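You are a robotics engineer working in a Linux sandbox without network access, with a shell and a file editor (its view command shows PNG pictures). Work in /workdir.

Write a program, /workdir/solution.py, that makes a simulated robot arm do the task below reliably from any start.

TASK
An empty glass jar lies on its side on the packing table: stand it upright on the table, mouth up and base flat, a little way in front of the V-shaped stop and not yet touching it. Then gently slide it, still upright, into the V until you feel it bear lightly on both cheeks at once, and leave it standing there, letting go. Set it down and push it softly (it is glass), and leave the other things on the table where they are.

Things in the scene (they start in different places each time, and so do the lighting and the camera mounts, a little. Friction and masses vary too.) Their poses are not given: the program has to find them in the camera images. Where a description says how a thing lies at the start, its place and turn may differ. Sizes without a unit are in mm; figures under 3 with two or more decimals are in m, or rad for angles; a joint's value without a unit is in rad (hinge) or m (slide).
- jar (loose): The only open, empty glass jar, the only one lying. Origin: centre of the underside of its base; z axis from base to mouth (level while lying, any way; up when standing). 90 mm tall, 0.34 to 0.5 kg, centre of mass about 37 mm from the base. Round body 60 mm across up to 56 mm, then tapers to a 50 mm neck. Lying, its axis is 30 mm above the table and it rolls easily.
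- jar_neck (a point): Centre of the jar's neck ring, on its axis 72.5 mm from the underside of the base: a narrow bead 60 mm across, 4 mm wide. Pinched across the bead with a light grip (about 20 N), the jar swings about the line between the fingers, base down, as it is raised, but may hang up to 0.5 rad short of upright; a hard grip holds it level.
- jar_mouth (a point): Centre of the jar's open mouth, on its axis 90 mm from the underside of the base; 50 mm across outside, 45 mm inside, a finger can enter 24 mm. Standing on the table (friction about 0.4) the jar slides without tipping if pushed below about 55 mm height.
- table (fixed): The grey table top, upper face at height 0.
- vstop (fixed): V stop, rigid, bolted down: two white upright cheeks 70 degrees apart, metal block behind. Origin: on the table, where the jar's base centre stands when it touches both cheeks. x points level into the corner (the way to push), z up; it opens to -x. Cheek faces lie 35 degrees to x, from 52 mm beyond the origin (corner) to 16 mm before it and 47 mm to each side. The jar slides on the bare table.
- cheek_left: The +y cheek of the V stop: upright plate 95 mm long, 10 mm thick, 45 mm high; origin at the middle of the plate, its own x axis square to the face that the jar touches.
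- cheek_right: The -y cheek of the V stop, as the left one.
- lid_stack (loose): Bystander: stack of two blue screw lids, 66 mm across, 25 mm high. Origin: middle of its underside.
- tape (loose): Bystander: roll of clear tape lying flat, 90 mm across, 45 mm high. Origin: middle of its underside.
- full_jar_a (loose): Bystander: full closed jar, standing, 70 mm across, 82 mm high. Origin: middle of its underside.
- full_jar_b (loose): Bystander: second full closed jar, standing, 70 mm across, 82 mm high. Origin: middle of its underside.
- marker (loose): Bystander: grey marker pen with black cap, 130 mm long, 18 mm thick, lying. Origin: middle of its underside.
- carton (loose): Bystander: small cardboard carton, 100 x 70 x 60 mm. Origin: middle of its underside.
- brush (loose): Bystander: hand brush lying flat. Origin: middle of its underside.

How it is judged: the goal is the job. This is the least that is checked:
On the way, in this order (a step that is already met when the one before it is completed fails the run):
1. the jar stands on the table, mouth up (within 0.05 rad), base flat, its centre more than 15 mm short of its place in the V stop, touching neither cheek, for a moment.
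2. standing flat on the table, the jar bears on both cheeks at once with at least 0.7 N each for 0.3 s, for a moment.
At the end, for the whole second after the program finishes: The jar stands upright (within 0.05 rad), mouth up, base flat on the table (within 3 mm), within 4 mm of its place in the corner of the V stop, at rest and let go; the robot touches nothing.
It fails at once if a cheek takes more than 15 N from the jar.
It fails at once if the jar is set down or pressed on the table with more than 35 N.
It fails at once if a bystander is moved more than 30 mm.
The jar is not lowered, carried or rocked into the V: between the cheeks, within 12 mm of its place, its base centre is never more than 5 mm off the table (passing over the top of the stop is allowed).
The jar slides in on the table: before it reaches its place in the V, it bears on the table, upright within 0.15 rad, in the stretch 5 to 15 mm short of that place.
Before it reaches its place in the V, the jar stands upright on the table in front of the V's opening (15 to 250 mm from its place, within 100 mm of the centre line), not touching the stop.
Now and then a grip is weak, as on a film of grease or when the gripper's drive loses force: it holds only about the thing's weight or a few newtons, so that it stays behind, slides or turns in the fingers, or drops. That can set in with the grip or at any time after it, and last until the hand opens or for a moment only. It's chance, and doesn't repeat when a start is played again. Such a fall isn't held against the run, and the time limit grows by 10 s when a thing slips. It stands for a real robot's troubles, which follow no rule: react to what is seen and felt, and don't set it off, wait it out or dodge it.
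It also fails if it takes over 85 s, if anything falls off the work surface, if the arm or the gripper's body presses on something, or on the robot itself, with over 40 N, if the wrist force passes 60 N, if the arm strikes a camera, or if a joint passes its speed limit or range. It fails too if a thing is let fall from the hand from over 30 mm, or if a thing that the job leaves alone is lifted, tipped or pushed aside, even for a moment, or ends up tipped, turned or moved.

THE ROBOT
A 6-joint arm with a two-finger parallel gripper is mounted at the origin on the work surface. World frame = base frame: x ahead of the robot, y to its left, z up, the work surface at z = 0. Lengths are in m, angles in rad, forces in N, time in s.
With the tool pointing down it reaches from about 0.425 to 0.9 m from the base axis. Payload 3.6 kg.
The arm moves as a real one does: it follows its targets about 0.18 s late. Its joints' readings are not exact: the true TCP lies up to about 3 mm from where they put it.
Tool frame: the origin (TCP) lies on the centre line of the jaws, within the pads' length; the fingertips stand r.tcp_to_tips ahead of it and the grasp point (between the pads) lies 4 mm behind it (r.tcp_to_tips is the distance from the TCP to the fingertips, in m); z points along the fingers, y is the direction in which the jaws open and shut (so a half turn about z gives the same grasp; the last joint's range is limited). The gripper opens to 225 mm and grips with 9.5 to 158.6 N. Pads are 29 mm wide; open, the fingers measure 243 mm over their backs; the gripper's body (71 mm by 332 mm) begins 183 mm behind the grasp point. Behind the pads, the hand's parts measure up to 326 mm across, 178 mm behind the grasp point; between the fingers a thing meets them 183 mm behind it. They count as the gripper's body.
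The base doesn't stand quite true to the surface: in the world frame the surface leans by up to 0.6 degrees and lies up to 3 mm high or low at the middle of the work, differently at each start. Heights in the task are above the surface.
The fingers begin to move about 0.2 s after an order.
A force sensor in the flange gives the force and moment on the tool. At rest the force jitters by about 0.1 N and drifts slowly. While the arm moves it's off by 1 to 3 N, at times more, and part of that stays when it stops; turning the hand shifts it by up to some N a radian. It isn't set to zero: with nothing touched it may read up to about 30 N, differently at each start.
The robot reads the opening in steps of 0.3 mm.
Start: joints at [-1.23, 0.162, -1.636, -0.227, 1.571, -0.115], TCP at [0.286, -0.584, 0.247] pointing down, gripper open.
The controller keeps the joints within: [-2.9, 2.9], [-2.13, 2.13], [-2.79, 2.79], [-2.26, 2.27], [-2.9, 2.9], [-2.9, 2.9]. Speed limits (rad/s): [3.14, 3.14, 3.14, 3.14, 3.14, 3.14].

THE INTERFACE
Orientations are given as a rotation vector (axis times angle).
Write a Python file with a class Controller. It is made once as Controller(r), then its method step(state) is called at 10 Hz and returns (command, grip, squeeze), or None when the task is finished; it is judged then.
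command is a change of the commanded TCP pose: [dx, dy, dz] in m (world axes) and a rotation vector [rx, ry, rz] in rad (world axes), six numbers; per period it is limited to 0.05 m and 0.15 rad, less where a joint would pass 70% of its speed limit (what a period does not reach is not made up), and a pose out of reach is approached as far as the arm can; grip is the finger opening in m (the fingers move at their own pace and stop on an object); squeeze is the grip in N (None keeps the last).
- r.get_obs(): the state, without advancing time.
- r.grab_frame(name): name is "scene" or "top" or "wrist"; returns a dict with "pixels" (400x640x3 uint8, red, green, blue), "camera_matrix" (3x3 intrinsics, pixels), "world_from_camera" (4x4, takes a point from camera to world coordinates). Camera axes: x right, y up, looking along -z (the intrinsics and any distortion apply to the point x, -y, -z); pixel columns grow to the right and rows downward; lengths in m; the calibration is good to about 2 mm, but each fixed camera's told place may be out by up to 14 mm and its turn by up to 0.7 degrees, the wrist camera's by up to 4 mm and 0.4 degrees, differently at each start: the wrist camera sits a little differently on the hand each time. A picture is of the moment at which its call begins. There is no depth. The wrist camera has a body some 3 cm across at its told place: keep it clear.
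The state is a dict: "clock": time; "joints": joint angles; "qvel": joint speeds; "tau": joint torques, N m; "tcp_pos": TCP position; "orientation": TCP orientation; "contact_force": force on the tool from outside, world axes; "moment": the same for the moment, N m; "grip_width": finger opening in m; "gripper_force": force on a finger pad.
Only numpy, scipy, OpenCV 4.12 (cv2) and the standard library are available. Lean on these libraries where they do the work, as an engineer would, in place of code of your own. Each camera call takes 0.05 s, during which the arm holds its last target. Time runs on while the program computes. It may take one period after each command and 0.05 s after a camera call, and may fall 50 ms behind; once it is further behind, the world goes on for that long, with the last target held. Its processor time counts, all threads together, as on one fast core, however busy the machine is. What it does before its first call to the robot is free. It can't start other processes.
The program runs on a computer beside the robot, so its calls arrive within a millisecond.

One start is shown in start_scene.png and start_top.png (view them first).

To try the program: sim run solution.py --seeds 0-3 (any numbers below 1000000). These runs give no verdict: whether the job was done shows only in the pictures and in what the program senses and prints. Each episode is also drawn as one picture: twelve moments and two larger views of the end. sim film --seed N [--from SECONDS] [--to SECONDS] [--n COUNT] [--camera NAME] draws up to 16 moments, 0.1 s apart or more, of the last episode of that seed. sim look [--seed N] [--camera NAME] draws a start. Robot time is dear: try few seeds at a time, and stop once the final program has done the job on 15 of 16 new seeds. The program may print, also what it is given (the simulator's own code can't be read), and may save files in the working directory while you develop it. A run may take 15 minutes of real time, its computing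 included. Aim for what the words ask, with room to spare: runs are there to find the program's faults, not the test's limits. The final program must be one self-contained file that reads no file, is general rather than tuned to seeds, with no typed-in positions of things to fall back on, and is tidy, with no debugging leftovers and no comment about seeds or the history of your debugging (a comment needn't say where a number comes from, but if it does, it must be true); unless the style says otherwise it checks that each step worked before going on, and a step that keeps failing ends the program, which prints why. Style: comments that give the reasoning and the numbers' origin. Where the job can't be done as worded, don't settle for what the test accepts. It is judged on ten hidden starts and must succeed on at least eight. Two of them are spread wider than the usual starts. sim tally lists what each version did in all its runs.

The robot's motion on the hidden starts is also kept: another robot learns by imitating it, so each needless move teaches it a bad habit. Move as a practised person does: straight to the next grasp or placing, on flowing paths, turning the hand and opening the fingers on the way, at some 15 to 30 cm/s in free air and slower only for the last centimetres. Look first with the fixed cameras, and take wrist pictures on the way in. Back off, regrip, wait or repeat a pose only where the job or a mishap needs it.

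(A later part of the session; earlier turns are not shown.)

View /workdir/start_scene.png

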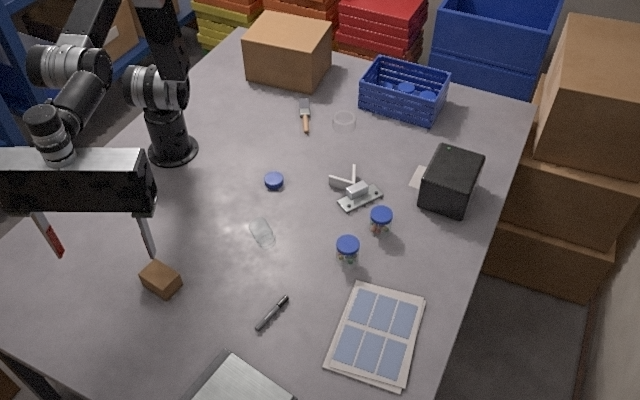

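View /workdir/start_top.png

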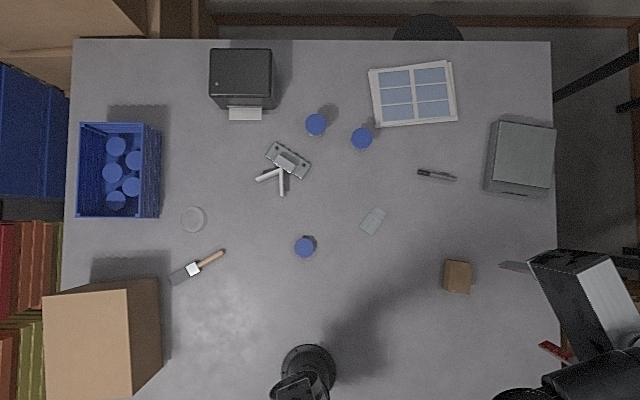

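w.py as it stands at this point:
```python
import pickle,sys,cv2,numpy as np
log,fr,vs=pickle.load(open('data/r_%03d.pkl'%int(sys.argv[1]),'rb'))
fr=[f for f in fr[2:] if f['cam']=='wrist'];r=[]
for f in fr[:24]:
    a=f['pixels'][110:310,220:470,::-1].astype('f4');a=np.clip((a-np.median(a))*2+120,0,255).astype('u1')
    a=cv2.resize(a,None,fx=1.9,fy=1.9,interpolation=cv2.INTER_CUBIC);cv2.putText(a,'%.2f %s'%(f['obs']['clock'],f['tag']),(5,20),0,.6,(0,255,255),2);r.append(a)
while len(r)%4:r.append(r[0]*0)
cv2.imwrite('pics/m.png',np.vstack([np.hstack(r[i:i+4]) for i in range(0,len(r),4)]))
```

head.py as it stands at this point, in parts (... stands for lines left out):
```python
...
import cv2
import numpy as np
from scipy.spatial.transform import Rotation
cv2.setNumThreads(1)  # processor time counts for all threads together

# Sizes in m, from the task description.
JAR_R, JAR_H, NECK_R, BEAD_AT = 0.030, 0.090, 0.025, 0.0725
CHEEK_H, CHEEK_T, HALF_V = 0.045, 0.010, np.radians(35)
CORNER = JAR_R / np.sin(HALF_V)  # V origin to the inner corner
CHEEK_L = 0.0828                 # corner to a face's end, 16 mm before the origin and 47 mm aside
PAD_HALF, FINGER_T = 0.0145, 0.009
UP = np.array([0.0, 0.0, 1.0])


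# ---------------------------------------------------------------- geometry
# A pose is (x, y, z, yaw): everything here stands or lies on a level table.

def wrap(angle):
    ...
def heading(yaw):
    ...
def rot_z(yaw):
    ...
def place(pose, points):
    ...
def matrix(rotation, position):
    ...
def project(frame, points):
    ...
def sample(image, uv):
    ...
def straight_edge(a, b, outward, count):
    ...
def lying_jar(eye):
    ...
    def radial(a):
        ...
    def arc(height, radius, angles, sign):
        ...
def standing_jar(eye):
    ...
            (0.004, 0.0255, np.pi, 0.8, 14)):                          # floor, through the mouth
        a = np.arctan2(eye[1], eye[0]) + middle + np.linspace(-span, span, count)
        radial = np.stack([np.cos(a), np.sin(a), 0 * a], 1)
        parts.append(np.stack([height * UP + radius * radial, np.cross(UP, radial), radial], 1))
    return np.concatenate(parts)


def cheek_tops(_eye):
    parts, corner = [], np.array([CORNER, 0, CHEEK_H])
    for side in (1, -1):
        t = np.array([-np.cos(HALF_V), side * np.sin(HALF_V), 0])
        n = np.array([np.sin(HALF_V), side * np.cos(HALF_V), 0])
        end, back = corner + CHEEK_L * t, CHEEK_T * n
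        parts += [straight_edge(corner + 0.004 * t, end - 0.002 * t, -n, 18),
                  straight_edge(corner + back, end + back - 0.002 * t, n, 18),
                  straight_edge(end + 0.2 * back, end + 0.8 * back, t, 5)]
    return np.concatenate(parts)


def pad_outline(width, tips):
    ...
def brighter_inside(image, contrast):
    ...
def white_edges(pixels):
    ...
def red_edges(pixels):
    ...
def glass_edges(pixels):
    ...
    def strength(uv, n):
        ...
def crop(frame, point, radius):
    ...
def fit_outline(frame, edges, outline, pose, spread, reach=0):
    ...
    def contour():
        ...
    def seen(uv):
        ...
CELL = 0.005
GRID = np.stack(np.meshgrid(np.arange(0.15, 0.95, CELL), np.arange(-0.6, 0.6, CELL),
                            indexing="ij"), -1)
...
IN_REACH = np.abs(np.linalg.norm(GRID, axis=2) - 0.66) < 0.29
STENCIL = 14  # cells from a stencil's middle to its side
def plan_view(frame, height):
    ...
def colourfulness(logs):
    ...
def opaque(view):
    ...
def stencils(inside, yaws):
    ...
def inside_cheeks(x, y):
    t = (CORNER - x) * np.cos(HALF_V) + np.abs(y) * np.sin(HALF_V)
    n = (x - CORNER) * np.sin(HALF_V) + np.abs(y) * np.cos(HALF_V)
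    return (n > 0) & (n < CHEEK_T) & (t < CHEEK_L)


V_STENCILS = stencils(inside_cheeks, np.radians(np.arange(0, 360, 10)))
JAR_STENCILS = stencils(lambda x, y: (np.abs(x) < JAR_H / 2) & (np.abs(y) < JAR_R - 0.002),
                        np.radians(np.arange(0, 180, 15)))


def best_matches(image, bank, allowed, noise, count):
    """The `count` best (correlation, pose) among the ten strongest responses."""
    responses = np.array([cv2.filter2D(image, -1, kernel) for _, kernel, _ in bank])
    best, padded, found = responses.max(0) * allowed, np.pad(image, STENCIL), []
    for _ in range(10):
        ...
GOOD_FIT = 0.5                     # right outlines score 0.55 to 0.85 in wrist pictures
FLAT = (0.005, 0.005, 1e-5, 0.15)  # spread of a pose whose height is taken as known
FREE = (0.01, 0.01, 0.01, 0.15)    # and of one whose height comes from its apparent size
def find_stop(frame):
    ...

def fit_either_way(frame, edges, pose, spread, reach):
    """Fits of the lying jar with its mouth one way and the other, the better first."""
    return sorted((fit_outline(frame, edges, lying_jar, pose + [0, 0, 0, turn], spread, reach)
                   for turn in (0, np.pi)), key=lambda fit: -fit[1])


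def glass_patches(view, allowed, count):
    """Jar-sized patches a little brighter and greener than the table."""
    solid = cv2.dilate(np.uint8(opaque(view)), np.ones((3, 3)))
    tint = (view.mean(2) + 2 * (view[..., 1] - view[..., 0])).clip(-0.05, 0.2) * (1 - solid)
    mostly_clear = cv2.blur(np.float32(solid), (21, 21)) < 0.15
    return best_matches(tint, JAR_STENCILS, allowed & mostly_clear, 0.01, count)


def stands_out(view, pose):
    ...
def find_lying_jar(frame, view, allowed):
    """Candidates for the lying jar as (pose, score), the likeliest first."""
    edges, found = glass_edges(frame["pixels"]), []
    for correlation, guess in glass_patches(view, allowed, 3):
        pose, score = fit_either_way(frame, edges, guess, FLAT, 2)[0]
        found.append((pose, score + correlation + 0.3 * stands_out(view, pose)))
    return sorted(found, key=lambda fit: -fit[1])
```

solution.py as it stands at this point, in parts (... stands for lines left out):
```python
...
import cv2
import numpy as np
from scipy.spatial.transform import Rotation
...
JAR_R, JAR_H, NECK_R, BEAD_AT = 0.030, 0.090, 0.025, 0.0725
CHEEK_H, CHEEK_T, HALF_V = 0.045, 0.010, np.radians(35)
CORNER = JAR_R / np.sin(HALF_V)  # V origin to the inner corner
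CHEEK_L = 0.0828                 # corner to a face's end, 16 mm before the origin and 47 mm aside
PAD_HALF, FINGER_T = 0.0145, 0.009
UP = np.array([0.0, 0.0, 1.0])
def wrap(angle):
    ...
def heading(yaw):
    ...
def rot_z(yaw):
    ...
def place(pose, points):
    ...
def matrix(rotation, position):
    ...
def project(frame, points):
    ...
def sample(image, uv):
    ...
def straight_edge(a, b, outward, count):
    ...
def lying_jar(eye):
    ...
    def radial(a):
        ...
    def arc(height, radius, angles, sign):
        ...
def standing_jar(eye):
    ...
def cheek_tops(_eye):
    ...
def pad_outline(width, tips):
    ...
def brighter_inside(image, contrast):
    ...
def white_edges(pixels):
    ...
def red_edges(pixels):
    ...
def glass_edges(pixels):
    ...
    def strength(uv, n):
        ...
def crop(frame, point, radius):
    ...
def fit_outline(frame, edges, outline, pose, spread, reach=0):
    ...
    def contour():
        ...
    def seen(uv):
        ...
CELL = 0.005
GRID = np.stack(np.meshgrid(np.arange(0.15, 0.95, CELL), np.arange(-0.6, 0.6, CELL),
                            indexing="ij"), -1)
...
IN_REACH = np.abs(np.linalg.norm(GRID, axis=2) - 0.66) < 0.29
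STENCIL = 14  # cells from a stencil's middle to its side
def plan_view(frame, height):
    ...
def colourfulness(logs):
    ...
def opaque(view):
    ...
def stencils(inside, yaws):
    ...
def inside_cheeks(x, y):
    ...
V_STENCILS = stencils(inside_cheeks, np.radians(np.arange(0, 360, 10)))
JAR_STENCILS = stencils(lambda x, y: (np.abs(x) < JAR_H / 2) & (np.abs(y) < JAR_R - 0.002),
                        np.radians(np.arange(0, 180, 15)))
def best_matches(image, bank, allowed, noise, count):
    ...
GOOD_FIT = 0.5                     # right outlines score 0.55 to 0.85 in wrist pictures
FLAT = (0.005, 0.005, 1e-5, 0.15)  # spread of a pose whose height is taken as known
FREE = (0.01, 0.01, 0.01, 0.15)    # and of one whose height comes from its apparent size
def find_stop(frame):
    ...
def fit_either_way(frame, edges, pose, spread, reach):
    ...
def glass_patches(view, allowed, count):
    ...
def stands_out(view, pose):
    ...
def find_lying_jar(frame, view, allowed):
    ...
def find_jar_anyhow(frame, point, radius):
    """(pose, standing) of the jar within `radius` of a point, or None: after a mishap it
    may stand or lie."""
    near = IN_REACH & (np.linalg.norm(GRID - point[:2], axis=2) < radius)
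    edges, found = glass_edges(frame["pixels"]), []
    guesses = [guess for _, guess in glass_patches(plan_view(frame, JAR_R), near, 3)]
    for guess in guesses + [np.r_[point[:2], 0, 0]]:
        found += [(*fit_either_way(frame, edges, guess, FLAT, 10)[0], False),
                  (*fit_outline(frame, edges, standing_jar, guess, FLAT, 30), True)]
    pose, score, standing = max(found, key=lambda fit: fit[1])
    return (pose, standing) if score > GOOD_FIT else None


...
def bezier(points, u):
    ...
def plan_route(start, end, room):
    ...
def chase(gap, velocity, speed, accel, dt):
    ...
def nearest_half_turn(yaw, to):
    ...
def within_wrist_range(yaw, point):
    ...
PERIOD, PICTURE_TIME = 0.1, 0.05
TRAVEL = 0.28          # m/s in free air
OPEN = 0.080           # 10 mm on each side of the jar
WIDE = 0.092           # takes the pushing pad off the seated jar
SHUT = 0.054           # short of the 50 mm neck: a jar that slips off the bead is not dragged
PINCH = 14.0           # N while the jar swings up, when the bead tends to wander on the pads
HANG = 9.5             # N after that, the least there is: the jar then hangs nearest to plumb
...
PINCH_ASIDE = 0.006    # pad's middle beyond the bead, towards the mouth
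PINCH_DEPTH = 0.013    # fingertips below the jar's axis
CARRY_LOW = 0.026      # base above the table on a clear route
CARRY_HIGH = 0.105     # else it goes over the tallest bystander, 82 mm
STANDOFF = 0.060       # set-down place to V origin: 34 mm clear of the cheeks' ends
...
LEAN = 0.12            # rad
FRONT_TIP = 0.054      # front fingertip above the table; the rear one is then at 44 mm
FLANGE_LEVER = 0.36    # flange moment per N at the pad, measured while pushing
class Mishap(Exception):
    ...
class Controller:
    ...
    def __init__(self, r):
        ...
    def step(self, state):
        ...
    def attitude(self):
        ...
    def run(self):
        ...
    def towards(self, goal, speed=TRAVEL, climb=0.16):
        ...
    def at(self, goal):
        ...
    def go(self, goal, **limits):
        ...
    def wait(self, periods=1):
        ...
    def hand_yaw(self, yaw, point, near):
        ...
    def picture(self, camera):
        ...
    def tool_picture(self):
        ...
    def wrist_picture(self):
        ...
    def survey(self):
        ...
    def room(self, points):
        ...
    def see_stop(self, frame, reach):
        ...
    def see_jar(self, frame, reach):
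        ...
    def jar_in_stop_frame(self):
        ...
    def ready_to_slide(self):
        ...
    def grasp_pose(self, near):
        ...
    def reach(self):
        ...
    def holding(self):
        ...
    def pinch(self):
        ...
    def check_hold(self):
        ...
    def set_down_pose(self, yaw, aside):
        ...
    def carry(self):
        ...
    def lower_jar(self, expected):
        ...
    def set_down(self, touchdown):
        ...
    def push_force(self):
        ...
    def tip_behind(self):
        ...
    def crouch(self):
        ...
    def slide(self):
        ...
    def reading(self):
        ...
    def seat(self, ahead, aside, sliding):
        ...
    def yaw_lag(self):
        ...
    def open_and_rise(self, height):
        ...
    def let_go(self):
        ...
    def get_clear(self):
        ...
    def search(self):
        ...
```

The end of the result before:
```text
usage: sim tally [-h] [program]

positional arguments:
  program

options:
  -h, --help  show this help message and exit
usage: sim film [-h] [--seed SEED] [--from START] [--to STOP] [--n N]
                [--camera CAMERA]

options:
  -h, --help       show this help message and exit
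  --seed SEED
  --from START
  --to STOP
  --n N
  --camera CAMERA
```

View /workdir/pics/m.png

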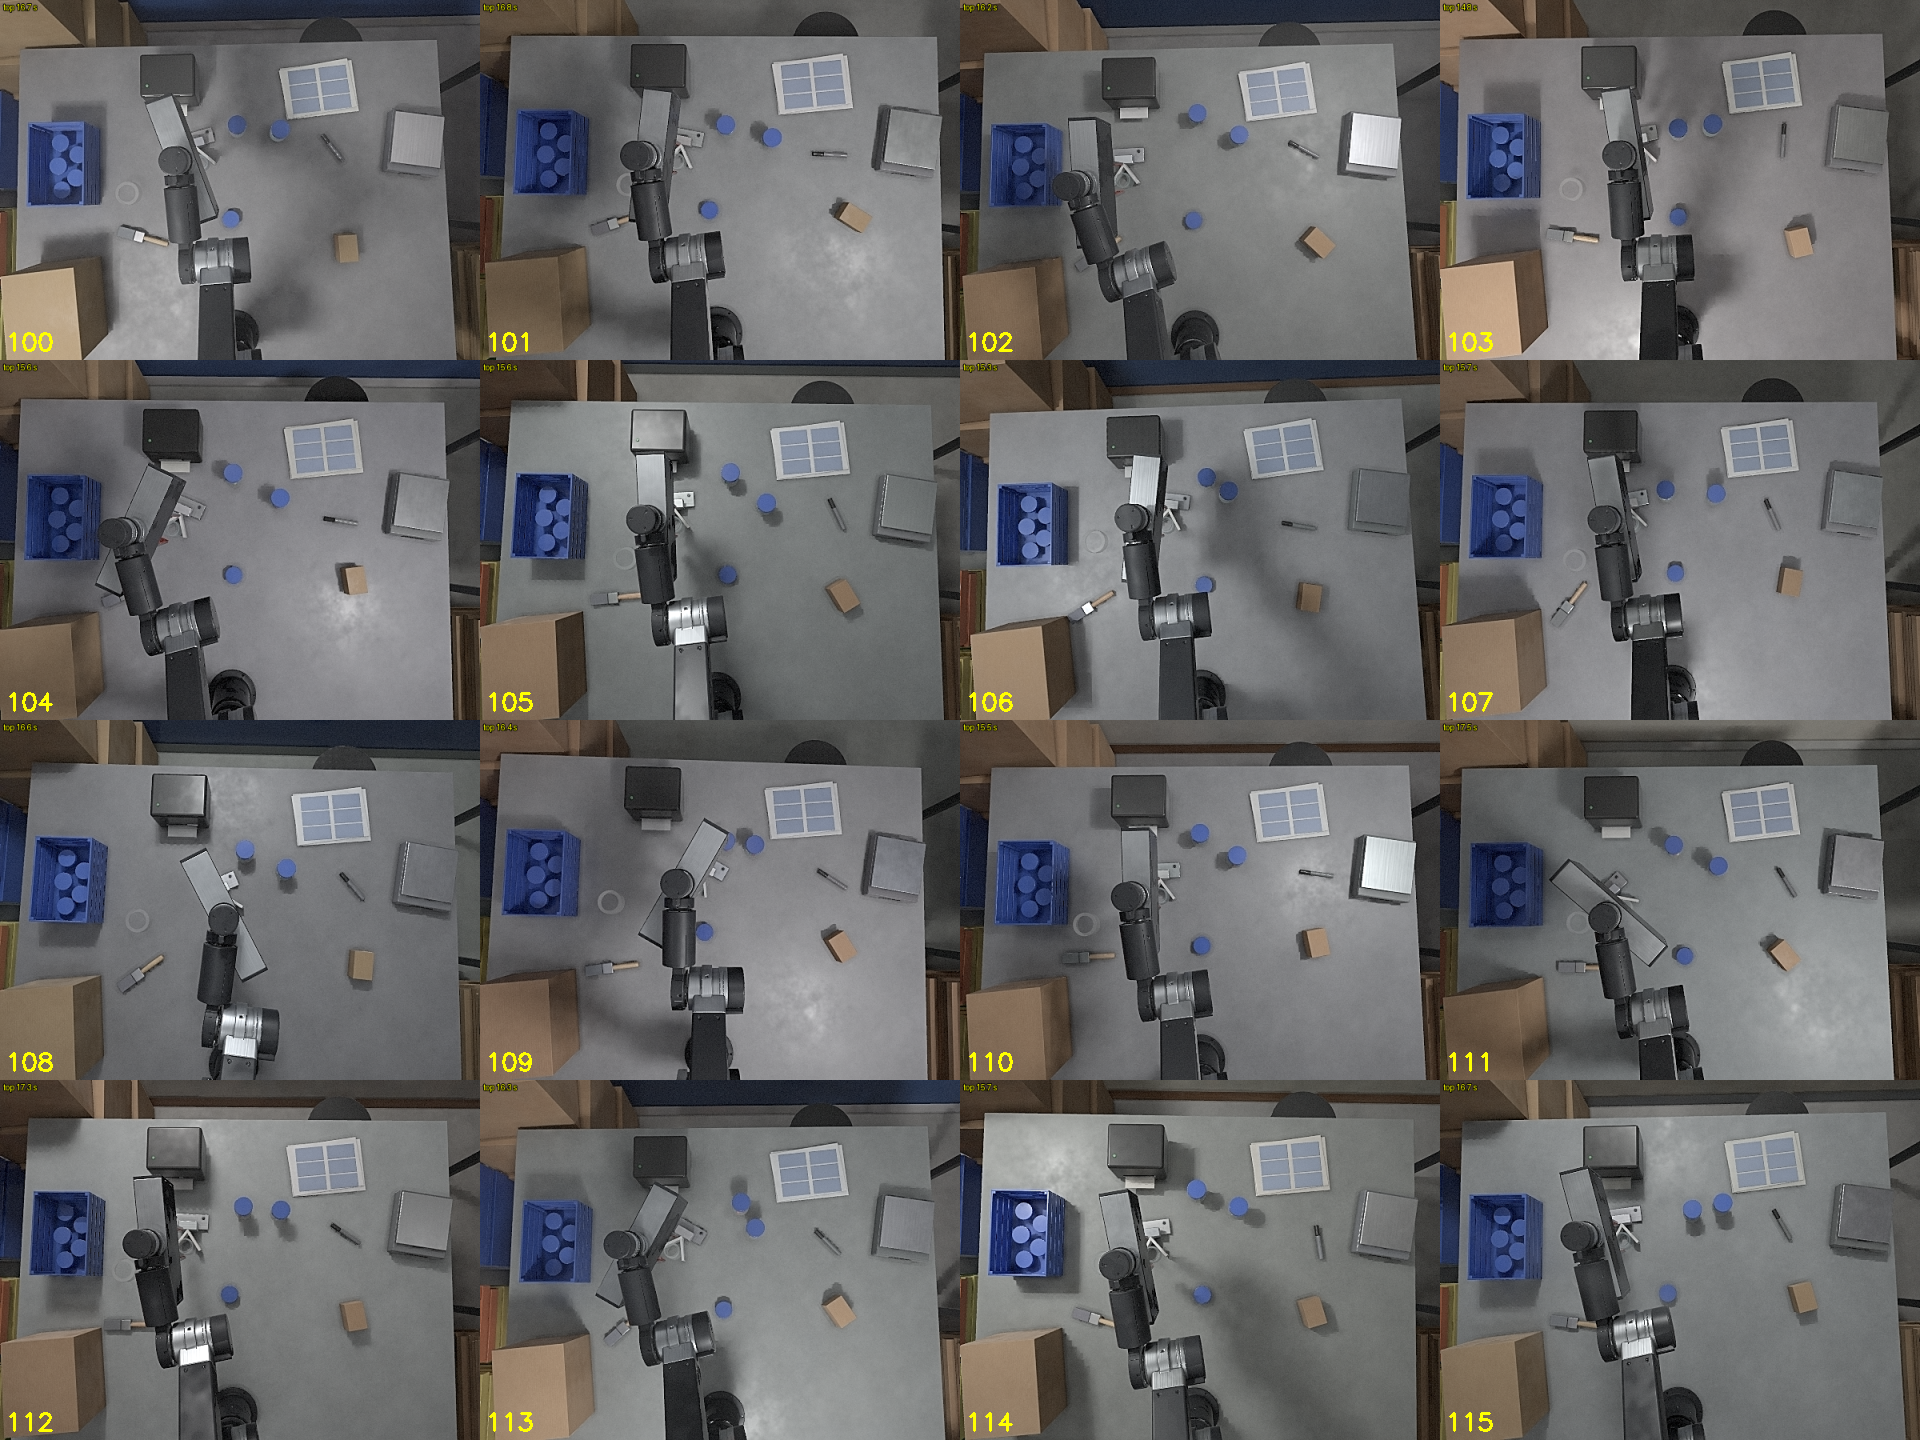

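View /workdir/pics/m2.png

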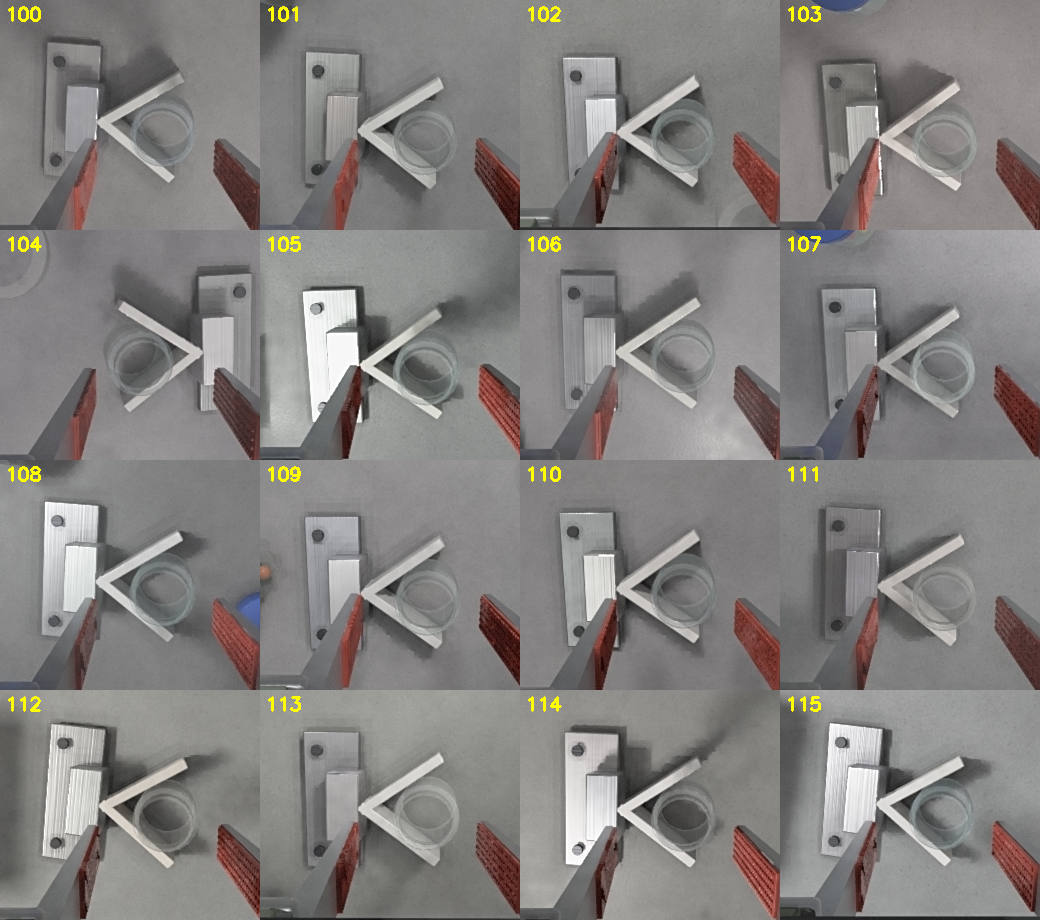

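```bash
cd /workdir; sim film --seed 108 --from 5 --to 11 --n 16 --camera wrist; sim film --seed 102 --from 5 --to 11 --n 16 --camera wrist
```

```text
picture: /workdir/pics/part_1_108.png
picture: /workdir/pics/part_2_102.png
```

View /workdir/pics/part_1_108.png

View /workdir/pics/part_2_102.png

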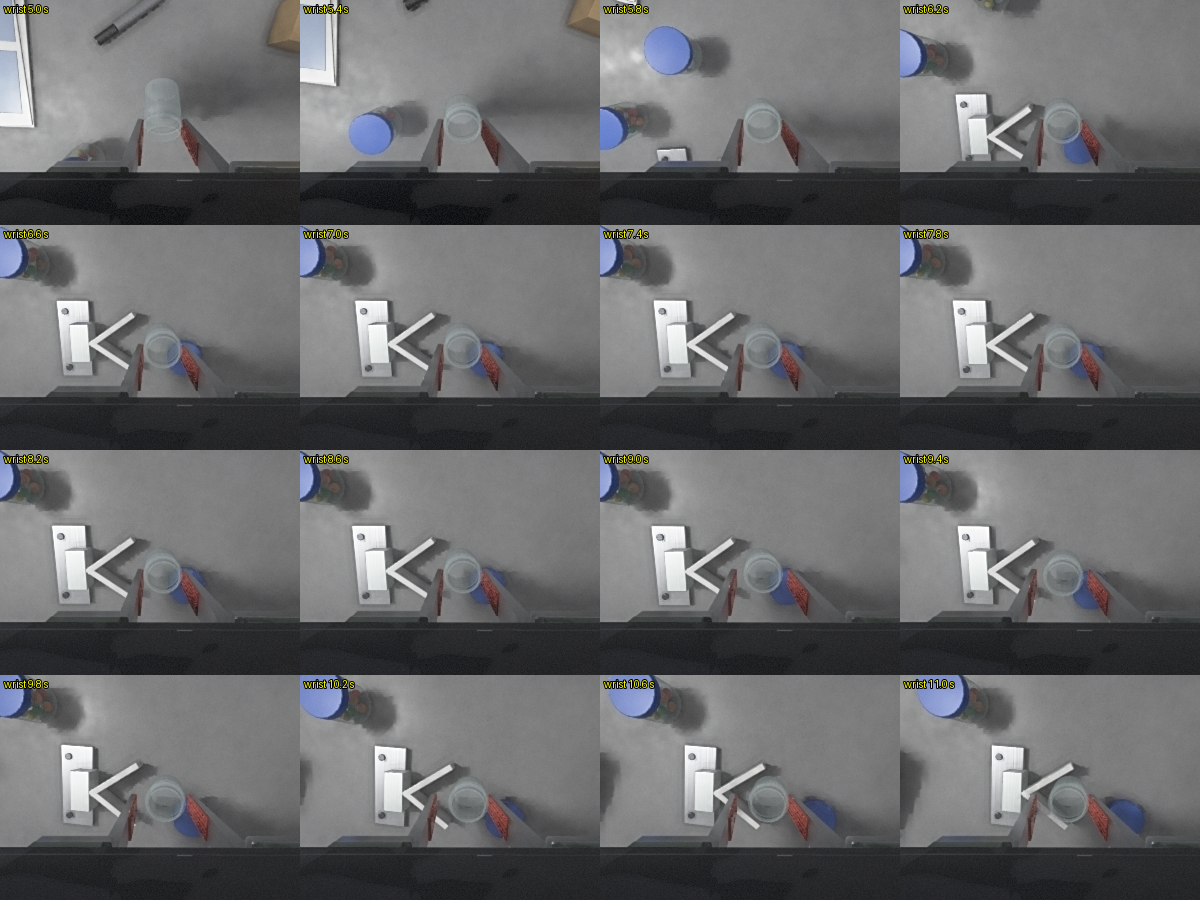

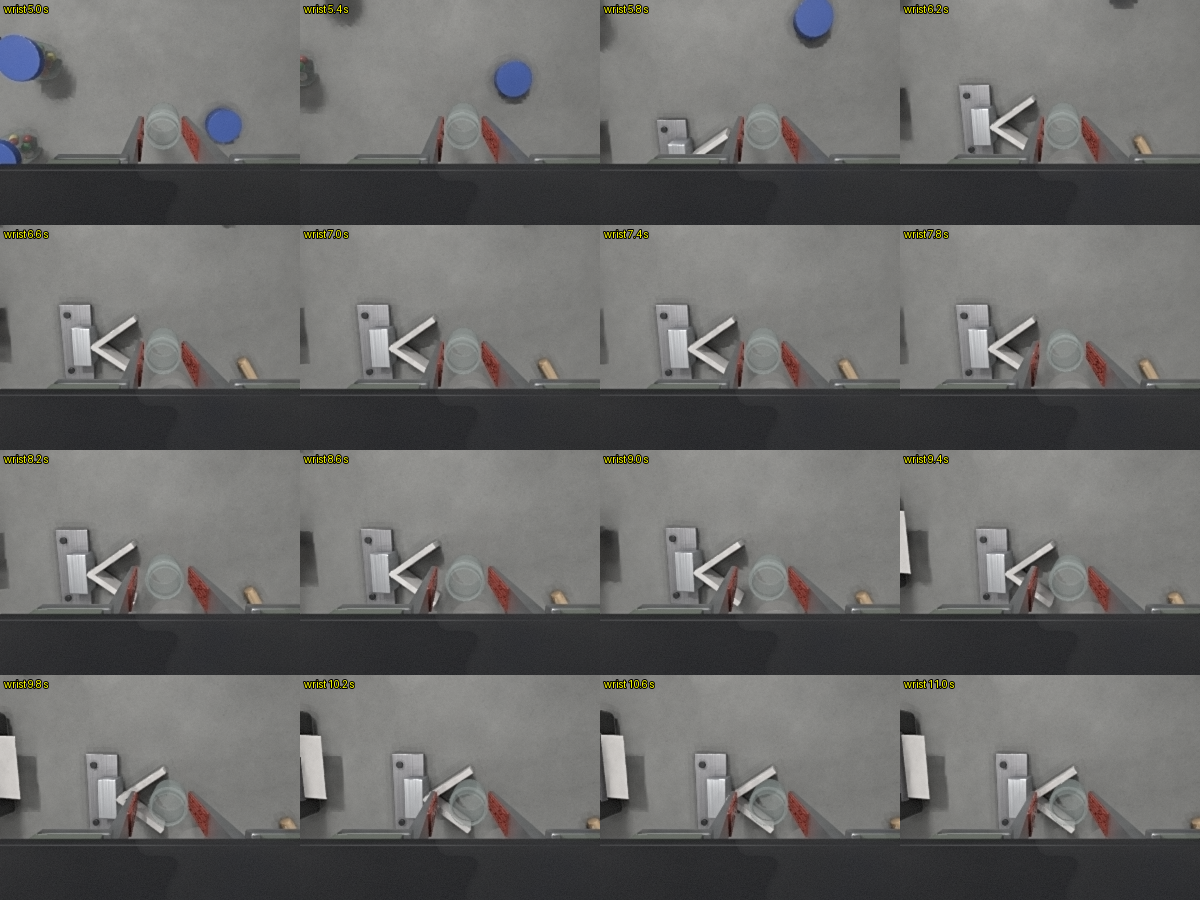

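```bash
cd /workdir; cat t12.py; cat info.py dev.py | head -120; ls data | tr '\n' ' '; cat grab.py
```

```text
exec(open('t6.py').read().split("if __name__")[0])
for i in range(20):
    d=pickle.load(open('data/s_%03d.pkl'%i,'rb'));f=d['top'][1]
    v=find_stop(f);view=plan_view(f,.03);al=IN_REACH&(np.linalg.norm(GRID-place(v[0],[.06,0,0])[:2],axis=2)>.1)
    c=find_lying_jar(f,view,al)
    print(i,*['%s %.2f so %.2f |'%(p[:2],s,stands_out(view,p)) for p,s in c])

_Real=Controller
class Controller(_Real):
    def pinch(s):
        print('pinch %.1f'%s.state['clock'],s.jar,s.standing,'yaw %.2f'%s.cmd[3]);yield from super().pinch()
    def set_down(s,t):
        t0=s.state['clock'];s._n=len(s._log)
        try: yield from super().set_down(t)
        finally:
            L=s._log[s._n:];fz=[l['contact_force'][2]-np.median(s.hanging) for l in L]
            print('down %.1f-%.1f'%(t0,s.state['clock']),'err %.1f'%((s.state['tcp_pos'][2]-t)*1e3),'peak %.1f'%max(fz+[0]),'V',s.stop,'jar',s.jar_in_stop_frame()*1e3)
    def seat(s,ahead,aside,sl):
        t0=s.state['clock'];n=len(s._log);y=s.cmd[3]
        try: yield from super().seat(ahead,aside,sl)
        finally:
            net,side,down=s.reading()-sl
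            print('seat %.1f-%.1f'%(t0,s.state['clock']),'peak %.1f'%max([2*l['gripper_force'] for l in s._log[n-3:]]),'net %.1f side %.1f down %.1f'%(net,side,down),'turn %.3f'%(s.cmd[3]-y),'short %.1f'%(1e3*((s.stop[:3]-s.state['tcp_pos'])@ahead+s.tip_behind()-JAR_R)))
    def let_go(s):
        yield from super().let_go();print('final',s.jar_in_stop_frame()*1e3)

import pickle as _pk, glob as _gl
np.set_printoptions(precision=4,suppress=True,linewidth=200)
_Base=Controller
class _R:
    def __init__(s,r,c): s.r=r;s.c=c;s.tcp_to_tips=r.tcp_to_tips
    def get_obs(s): return s.r.get_obs()
    def grab_frame(s,n):
        o=s.r.get_obs();f=s.r.grab_frame(n);s.c._fr.append(dict(f,obs=o,cam=n,tag=s.c._where()));return f
class Controller(_Base):
    def __init__(s,r):
        s._log=[];s._fr=[];super().__init__(_R(r,s))
    def _where(s):
        if getattr(s,'tag',''): return s.tag
        g=s.job;n=[]
        while g is not None and hasattr(g,'gi_code'): n.append(g.gi_code.co_name);g=g.gi_yieldfrom
        return '/'.join(n[1:])
    def step(s,st):
        try: out=super().step(st)
        except Exception:
            import traceback;traceback.print_exc();out=None
        s._log.append(dict(st,cmd=s.cmd[:3].copy(),tag=s._where(),grip=s.grip))
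        if out is None:
            import zlib
            n=int(abs(s._fr[0]['world_from_camera'][0,3])*1e6)%900+100
            name='data/r_%03d.pkl'%n
            _pk.dump((s._log,s._fr,{k:v for k,v in vars(s).items() if isinstance(v,(np.ndarray,float))}),open(name,'wb'));print(name)
        return out
e_000.pkl e_001.pkl r_000.pkl r_001.pkl r_002.pkl r_003.pkl r_004.pkl r_113.pkl r_122.pkl r_161.pkl r_202.pkl r_240.pkl r_246.pkl r_278.pkl r_289.pkl r_348.pkl r_444.pkl r_448.pkl r_570.pkl r_606.pkl r_639.pkl r_707.pkl r_766.pkl r_781.pkl r_804.pkl r_888.pkl r_958.pkl s_000.pkl s_001.pkl s_002.pkl s_003.pkl s_004.pkl s_005.pkl s_006.pkl s_007.pkl s_008.pkl s_009.pkl s_010.pkl s_011.pkl s_012.pkl s_013.pkl s_014.pkl s_015.pkl s_016.pkl s_017.pkl s_018.pkl s_019.pkl import numpy as np, pickle, os, glob
class Controller:
    def __init__(s,r):
        s.r=r
        n=len(glob.glob('data/s_*.pkl'))
        d={c:[r.grab_frame(c) for _ in range(2)] for c in ('scene','top','wrist')}
        d['obs']=r.get_obs()
        pickle.dump(d,open('data/s_%03d.pkl'%n,'wb'))
        if n==0:
            print([a for a in dir(r) if not a.startswith('_')], r.tcp_to_tips)
            print(d['obs'])
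            for c in ('scene','top','wrist'): print(c,{k:v for k,v in d[c][0].items() if k!='pixels'})
    def step(s,st): return None
```

```bash
cd /workdir; cat > t13.py <<'E'
import pickle,cv2,numpy as np
from solution import *
ims=[]
for i in range(20):
    d=pickle.load(open('data/s_%03d.pkl'%i,'rb'));f=d['top'][1]
    v,_=find_stop(f);view=plan_view(f,.03)
    things = cv2.morphologyEx(np.uint8(opaque(view)), cv2.MORPH_OPEN, np.ones((2, 2)))
    g=np.stack(np.meshgrid(np.arange(.08,-.24,-.001),np.arange(.19,-.19,-.001),indexing='ij'),-1)
    P=place(v,np.dstack([g,np.full(g.shape[:2],.03)]))
    im=sample(f['pixels'],project(f,P))[...,::-1].copy()
    m=cv2.remap(things,np.float32((P[...,:2]-GRID[0,0])[...,::-1]/CELL),None,cv2.INTER_NEAREST)
    c,_=cv2.findContours(m,cv2.RETR_LIST,cv2.CHAIN_APPROX_NONE);cv2.drawContours(im,c,-1,(0,0,255),1)
    cv2.circle(im,(190,140),30,(0,255,0),1);cv2.putText(im,str(i),(5,20),0,.6,(0,255,255),2)
    ims.append(im)
cv2.imwrite('pics/m.png',np.vstack([np.hstack(ims[i:i+5]) for i in range(0,20,5)]))
E
python3 t13.py
```

View /workdir/pics/m.png

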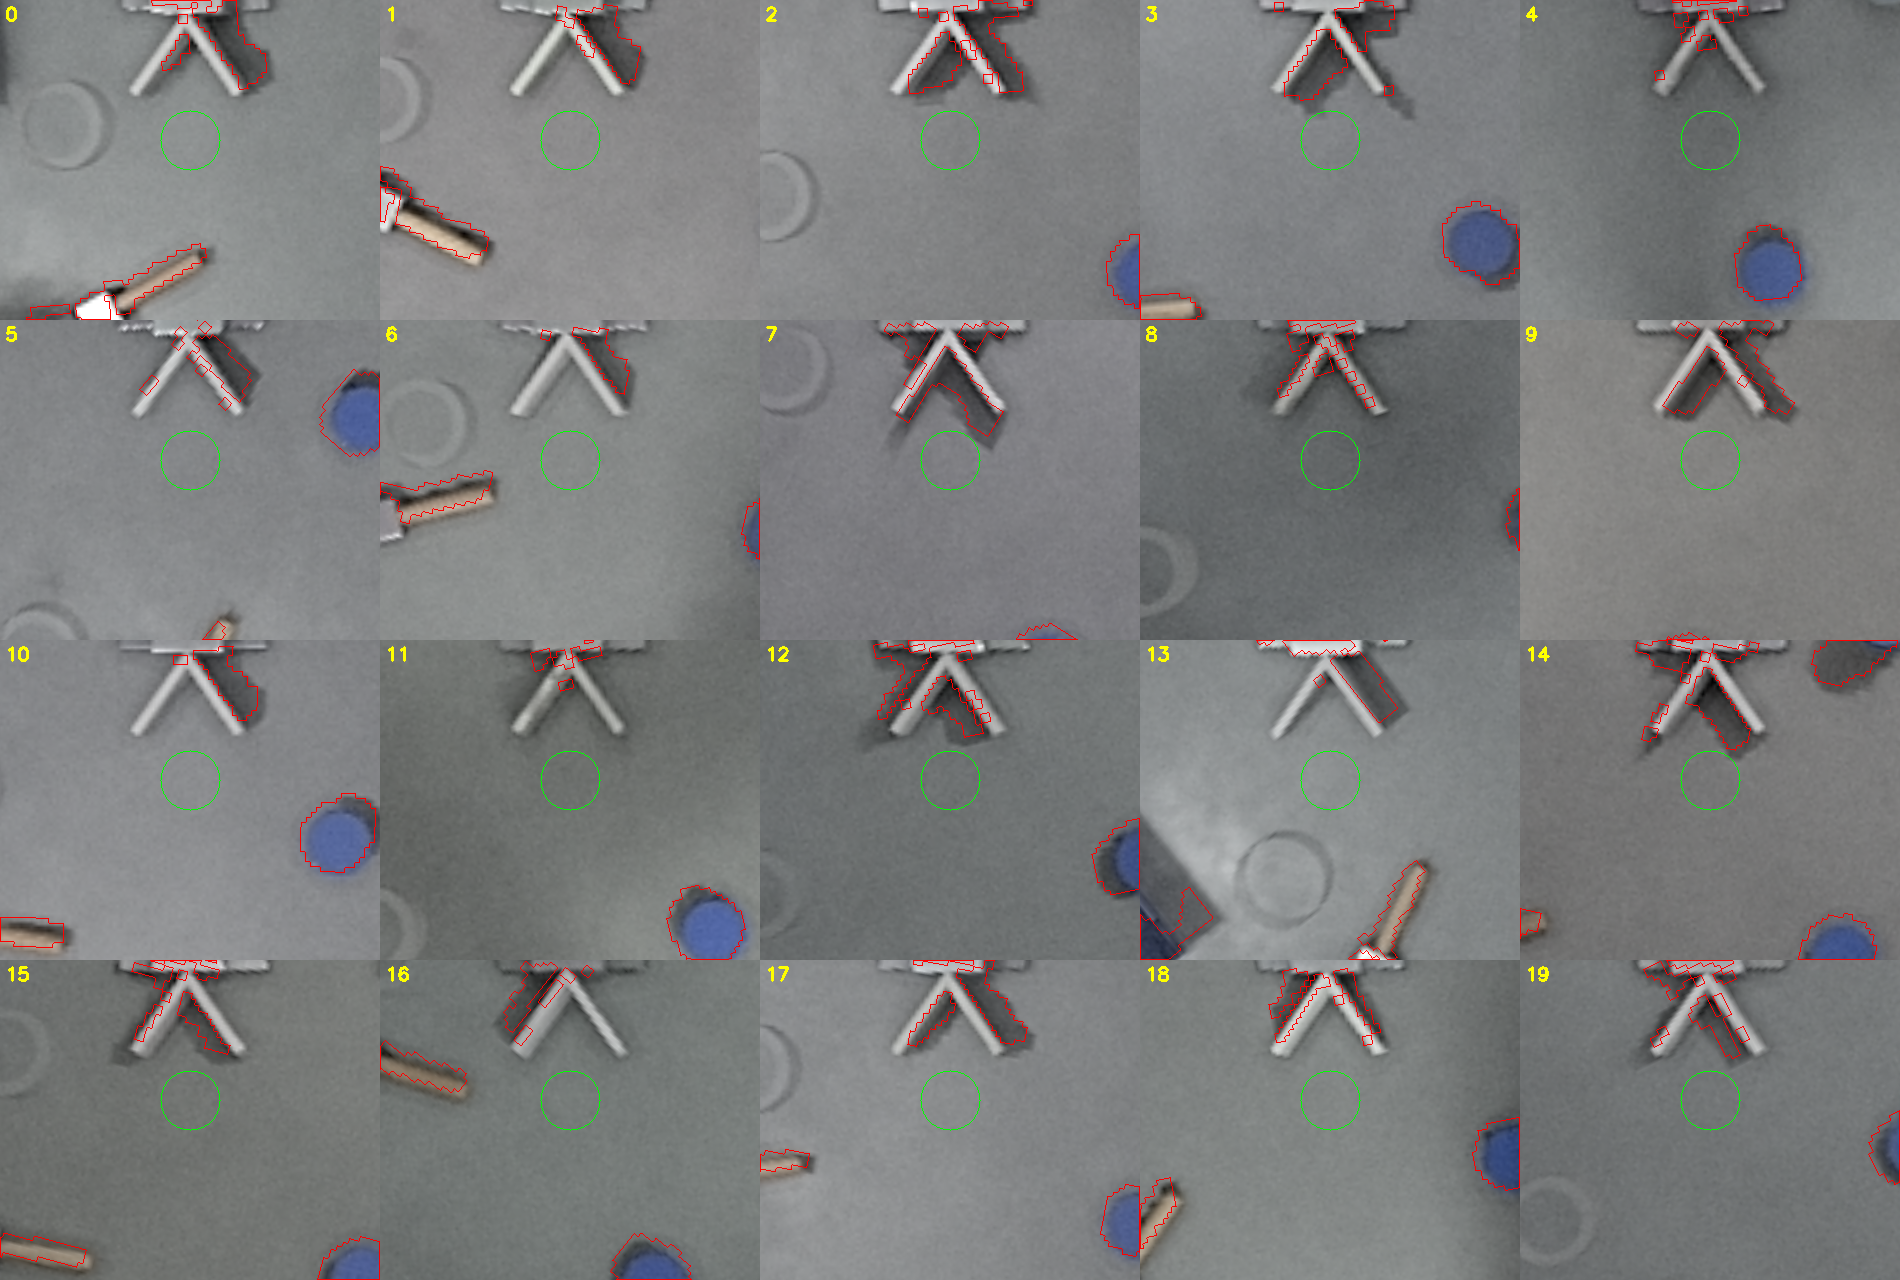

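```bash
cd /workdir; python3 - <<'E'
h=open('head.py').read()
h=h.replace('''PAD_HALF, FINGER_T''','''TAPE_R = 0.045
PAD_HALF, FINGER_T''',1)
h=h.replace('''                        np.radians(np.arange(0, 180, 15)))
''','''                        np.radians(np.arange(0, 180, 15)))
TAPE_STENCILS = stencils(lambda x, y: np.abs(np.hypot(x, y) - (TAPE_R - 0.005)) < 0.005, [0])
''',1)
h=h.replace('''def glass_patches(view, allowed, count):
    """Jar-sized patches a little brighter and greener than the table."""
''','''def clear_patches(view, bank, allowed, count):
    """Patches of a stencil's shape that are a little brighter or greener than the table."""
''').replace("best_matches(tint, JAR_STENCILS, allowed","best_matches(tint, bank, allowed").replace("glass_patches(view, allowed, 3)","clear_patches(view, JAR_STENCILS, allowed, 3)")
open('head.py','w').write(h)
t=open('tail.py').read()
t=t.replace('''    guesses = [guess for _, guess in glass_patches(plan_view(frame, JAR_R), near, 3)]
    for guess in guesses + [''','''    patches = clear_patches(plan_view(frame, JAR_R), JAR_STENCILS, near, 3)
    for guess in [guess for _, guess in patches] + [''')
open('tail.py','w').write(t)
E
cat > t14.py <<'E'
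import pickle,glob
exec(open('head.py').read()+open('tail.py').read())
np.set_printoptions(precision=3,suppress=True)
F=[pickle.load(open('data/s_%03d.pkl'%i,'rb'))['top'][1] for i in range(20)]
ims=[]
for i,f in enumerate(F):
    v,_=find_stop(f);view=plan_view(f,.03)
    off=np.linalg.norm(GRID - place(v, [0.06, 0, 0])[:2], axis=2) > 0.1
    m=clear_patches(view,TAPE_STENCILS,off,3)
    print(i,*['%s %.2f|'%(p[:2],s) for s,p in m])
    im=f['pixels'][...,::-1].copy()
    a=np.linspace(0,6.28,30);uv=project(f,m[0][1][:3]+np.c_[.05*np.cos(a),.05*np.sin(a),0*a+.03])
    for p in uv: cv2.circle(im,tuple(int(round(x)) for x in p),0,(0,0,255),1)
    ims.append(im[100:330,80:400])
cv2.imwrite('pics/m.png',np.vstack([np.hstack(ims[i:i+5]) for i in range(0,20,5)]))
E
python3 t14.py
```

View /workdir/pics/m.png

```text
0 [0.535 0.42 ] 0.40| [ 0.89 -0.4 ] 0.38| [0.27  0.365] 0.33|
1 [0.43  0.425] 0.70| [0.345 0.595] 0.28| [0.945 0.21 ] 0.28|
2 [ 0.945 -0.52 ] 0.38| [0.85 0.1 ] 0.31| [ 0.89  -0.325] 0.29|
3 [ 0.945 -0.265] 0.41| [ 0.45 -0.6 ] 0.36| [ 0.895 -0.465] 0.34|
4 [0.54  0.385] 0.71| [0.945 0.245] 0.46| [0.375 0.495] 0.33|
5 [0.55 0.43] 0.48| [0.65 0.4 ] 0.26| [0.475 0.36 ] 0.26|
6 [0.46 0.36] 0.56| [ 0.87 -0.27] 0.28| [ 0.49  -0.205] 0.24|
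7 [0.55  0.375] 0.60| [ 0.945 -0.32 ] 0.48| [ 0.885 -0.4  ] 0.35|
8 [0.48  0.395] 0.80| [ 0.88 -0.33] 0.35| [ 0.885 -0.405] 0.35|
9 [0.54 0.4 ] 0.38| [0.39  0.535] 0.30| [0.23 0.36] 0.29|
10 [0.5  0.44] 0.50| [0.36  0.585] 0.35| [ 0.885 -0.45 ] 0.30|
11 [0.5   0.355] 0.75| [ 0.945 -0.39 ] 0.44| [ 0.87  -0.395] 0.39|
12 [0.485 0.435] 0.68| [ 0.945 -0.31 ] 0.40| [ 0.88 -0.39] 0.35|
13 [ 0.905 -0.445] 0.34| [ 0.895 -0.39 ] 0.33| [ 0.89  -0.315] 0.30|
14 [0.5  0.42] 0.69| [ 0.88  -0.255] 0.36| [ 0.895 -0.44 ] 0.32|
15 [0.535 0.42 ] 0.78| [ 0.89  -0.445] 0.36| [ 0.945 -0.245] 0.33|
16 [0.475 0.425] 0.65| [ 0.945 -0.405] 0.51| [ 0.42 -0.6 ] 0.42|
17 [ 0.875 -0.435] 0.36| [ 0.87  -0.385] 0.32| [ 0.945 -0.235] 0.30|
18 [0.56  0.435] 0.78| [0.93  0.505] 0.35| [ 0.735 -0.6  ] 0.28|
19 [0.55 0.38] 0.74| [ 0.895 -0.38 ] 0.39| [ 0.89  -0.305] 0.34|
```

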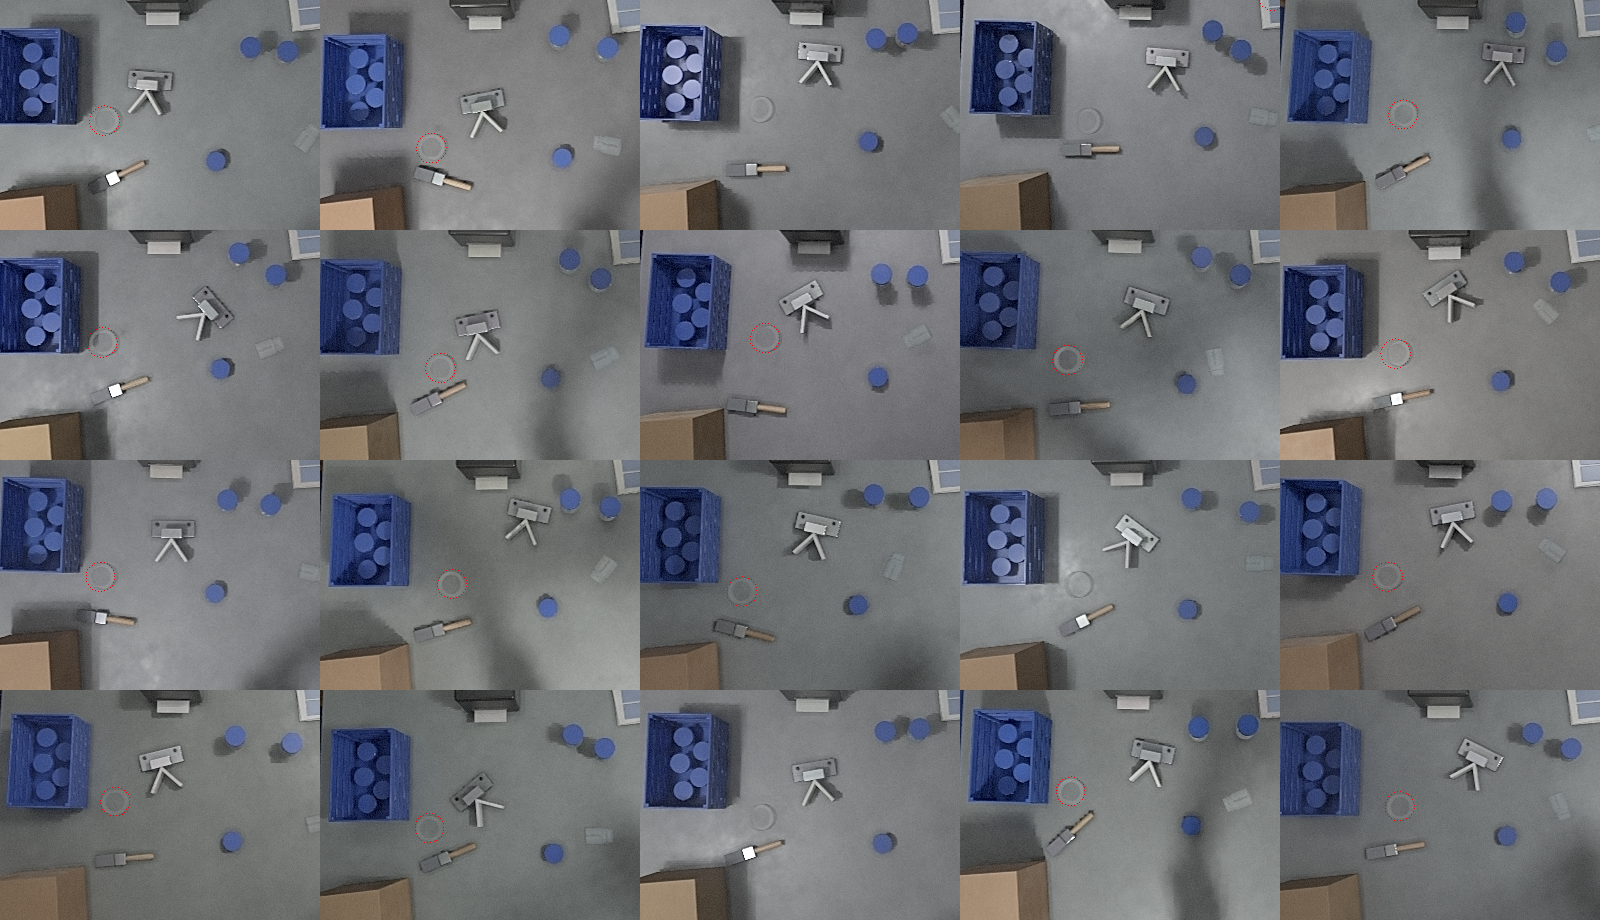

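```bash
cd /workdir; python3 - <<'E'
h=open('head.py').read()
h=h.replace('''TAPE_STENCILS = stencils(lambda x, y: np.abs(np.hypot(x, y) - (TAPE_R - 0.005)) < 0.005, [0])
''','')
h=h.replace('''def clear_patches(view, bank, allowed, count):
    """Patches of a stencil's shape that are a little brighter or greener than the table."""
''','''def glass_patches(view, allowed, count):
    """Jar-sized patches a little brighter and greener than the table."""
''').replace("best_matches(tint, bank, allowed","best_matches(tint, JAR_STENCILS, allowed").replace("clear_patches(view, JAR_STENCILS, allowed, 3)","glass_patches(view, allowed, 3)")
h=h.replace("TAPE_R = 0.045\n","TAPE_R = TAPE_H = 0.045\n")
h=h.replace('''def cheek_tops(''','''def tape_rim(_eye):
    radial = np.array([heading(a) for a in np.linspace(0, 2 * np.pi, 32, endpoint=False)])
    return np.stack([TAPE_H * UP + TAPE_R * radial, np.cross(UP, radial), radial], 1)


def cheek_tops(''',1)
open('head.py','w').write(h)
t=open('tail.py').read()
t=t.replace('''    patches = clear_patches(plan_view(frame, JAR_R), JAR_STENCILS, near, 3)
    for guess in [guess for _, guess in patches] + [''','''    guesses = [guess for _, guess in glass_patches(plan_view(frame, JAR_R), near, 3)]
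    for guess in guesses + [''')
open('tail.py','w').write(t)
E
cat > t14.py <<'E'
import pickle,glob,time
exec(open('head.py').read()+open('tail.py').read())
np.set_printoptions(precision=3,suppress=True)
F=[pickle.load(open('data/s_%03d.pkl'%i,'rb'))['top'][1] for i in range(20)]
def tapes(frame,view):
    clear = 1 - cv2.dilate(np.uint8(opaque(view)), np.ones((3, 3)))
    image = np.uint8(128 + 400 * view.mean(2).clip(-0.3, 0.3) * clear)
    c = cv2.HoughCircles(image, cv2.HOUGH_GRADIENT, 1, 8, param1=40, param2=5, minRadius=7, maxRadius=10)
    edges=glass_edges(frame['pixels']);out=[]
    for j,i,_ in c[0]:
        i,j=int(i),int(j)
        if IN_REACH[i,j] and clear[i,j] and len(out)<6: out.append(fit_outline(frame,edges,tape_rim,np.r_[GRID[i,j],0,0],FLAT,2))
    return out
for i,f in enumerate(F):
    view=plan_view(f,.03);t=time.time();m=tapes(f,view)
    print(i,'%.3f'%(time.time()-t),*['%s %.2f|'%(p[:2],s) for p,s in m])
E
python3 t14.py
```

```text
0 0.159 [0.535 0.409] 0.82| [ 0.394 -0.329] 0.20| [0.212 0.413] -0.30| [ 0.687 -0.458] 0.17| [ 0.683 -0.173] 0.04| [0.458 0.223] 0.03|
1 0.135 [ 0.661 -0.183] 0.11| [ 0.308 -0.529] 0.05| [0.454 0.046] 0.18| [0.644 0.238] 0.15| [0.412 0.505] -0.06| [ 0.452 -0.548] 0.04|
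2 0.136 [0.655 0.364] 0.16| [ 0.717 -0.533] 0.23| [ 0.745 -0.457] 0.30| [ 0.754 -0.419] 0.16| [0.563 0.361] 0.83| [ 0.652 -0.227] 0.05|
3 0.128 [0.495 0.364] 0.72| [ 0.508 -0.233] 0.40| [ 0.249 -0.38 ] 0.03| [ 0.484 -0.378] 0.21| [ 0.394 -0.322] 0.06| [ 0.403 -0.182] 0.03|
4 0.134 [0.692 0.45 ] 0.24| [0.538 0.379] 0.75| [0.818 0.377] 0.03| [0.758 0.453] 0.14| [0.403 0.105] 0.12| [0.557 0.46 ] 0.30|
5 0.130 [0.548 0.421] 0.79| [0.237 0.31 ] 0.06| [ 0.783 -0.397] 0.36| [ 0.445 -0.425] 0.28| [ 0.457 -0.161] 0.20| [0.291 0.447] 0.56|
6 0.140 [0.47  0.057] 0.17| [ 0.598 -0.137] 0.12| [ 0.668 -0.507] 0.12| [ 0.489 -0.206] 0.36| [ 0.649 -0.093] 0.03| [0.754 0.021] 0.13|
7 0.137 [0.551 0.37 ] 0.68| [ 0.557 -0.397] 0.03| [ 0.553 -0.147] 0.34| [ 0.381 -0.098] 0.14| [0.577 0.026] -0.00| [0.527 0.189] 0.03|
8 0.153 [0.482 0.379] 0.96| [0.711 0.242] 0.11| [ 0.491 -0.176] 0.18| [ 0.491 -0.03 ] 0.28| [0.495 0.174] 0.06| [0.801 0.22 ] 0.23|
9 0.133 [0.539 0.388] 0.72| [ 0.476 -0.363] 0.08| [0.212 0.449] 0.40| [ 0.487 -0.412] 0.04| [ 0.747 -0.526] 0.21| [ 0.249 -0.494] 0.19|
10 0.139 [ 0.498 -0.458] 0.19| [ 0.447 -0.359] 0.08| [ 0.37  -0.366] 0.09| [ 0.384 -0.285] 0.02| [ 0.679 -0.107] 0.09| [ 0.595 -0.078] 0.05|
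11 0.137 [ 0.678 -0.16 ] 0.15| [0.464 0.421] 0.13| [ 0.648 -0.269] 0.18| [ 0.711 -0.541] 0.12| [ 0.578 -0.238] -0.01| [0.535 0.221] 0.11|
12 0.143 [ 0.576 -0.36 ] 0.06| [0.357 0.126] 0.08| [0.423 0.369] 0.13| [0.397 0.515] -0.03| [0.738 0.309] 0.19| [0.642 0.338] 0.12|
13 0.125 [ 0.518 -0.234] 0.15| [ 0.582 -0.426] 0.11| [ 0.654 -0.297] 0.10| [0.523 0.389] 0.87| [ 0.761 -0.496] 0.07| [ 0.637 -0.333] 0.11|
14 0.129 [0.502 0.414] 0.90| [ 0.865 -0.112] 0.12| [0.227 0.319] 0.09| [0.874 0.017] 0.10| [ 0.656 -0.481] 0.17| [ 0.226 -0.412] 0.07|
15 0.122 [0.413 0.297] 0.15| [0.756 0.395] 0.13| [ 0.284 -0.369] 0.12| [ 0.594 -0.353] 0.07| [ 0.759 -0.33 ] 0.14| [ 0.614 -0.274] 0.04|
16 0.130 [0.474 0.42 ] 0.85| [ 0.356 -0.308] 0.10| [ 0.286 -0.316] 0.25| [0.769 0.296] 0.11| [ 0.336 -0.363] 0.13| [ 0.607 -0.169] 0.11|
17 0.122 [0.74  0.228] 0.09| [0.535 0.07 ] 0.11| [0.505 0.005] 0.05| [0.765 0.137] 0.01| [0.371 0.076] 0.14| [ 0.491 -0.546] 0.05|
18 0.143 [ 0.752 -0.526] 0.25| [ 0.76  -0.091] 0.14| [0.381 0.133] 0.15| [0.559 0.429] 0.97| [0.698 0.458] 0.20| [0.442 0.508] 0.40|
19 0.124 [0.453 0.22 ] 0.09| [ 0.248 -0.354] -0.01| [0.547 0.373] 0.93| [ 0.322 -0.361] 0.37| [ 0.568 -0.25 ] 0.13| [ 0.521 -0.33 ] 0.21|
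```

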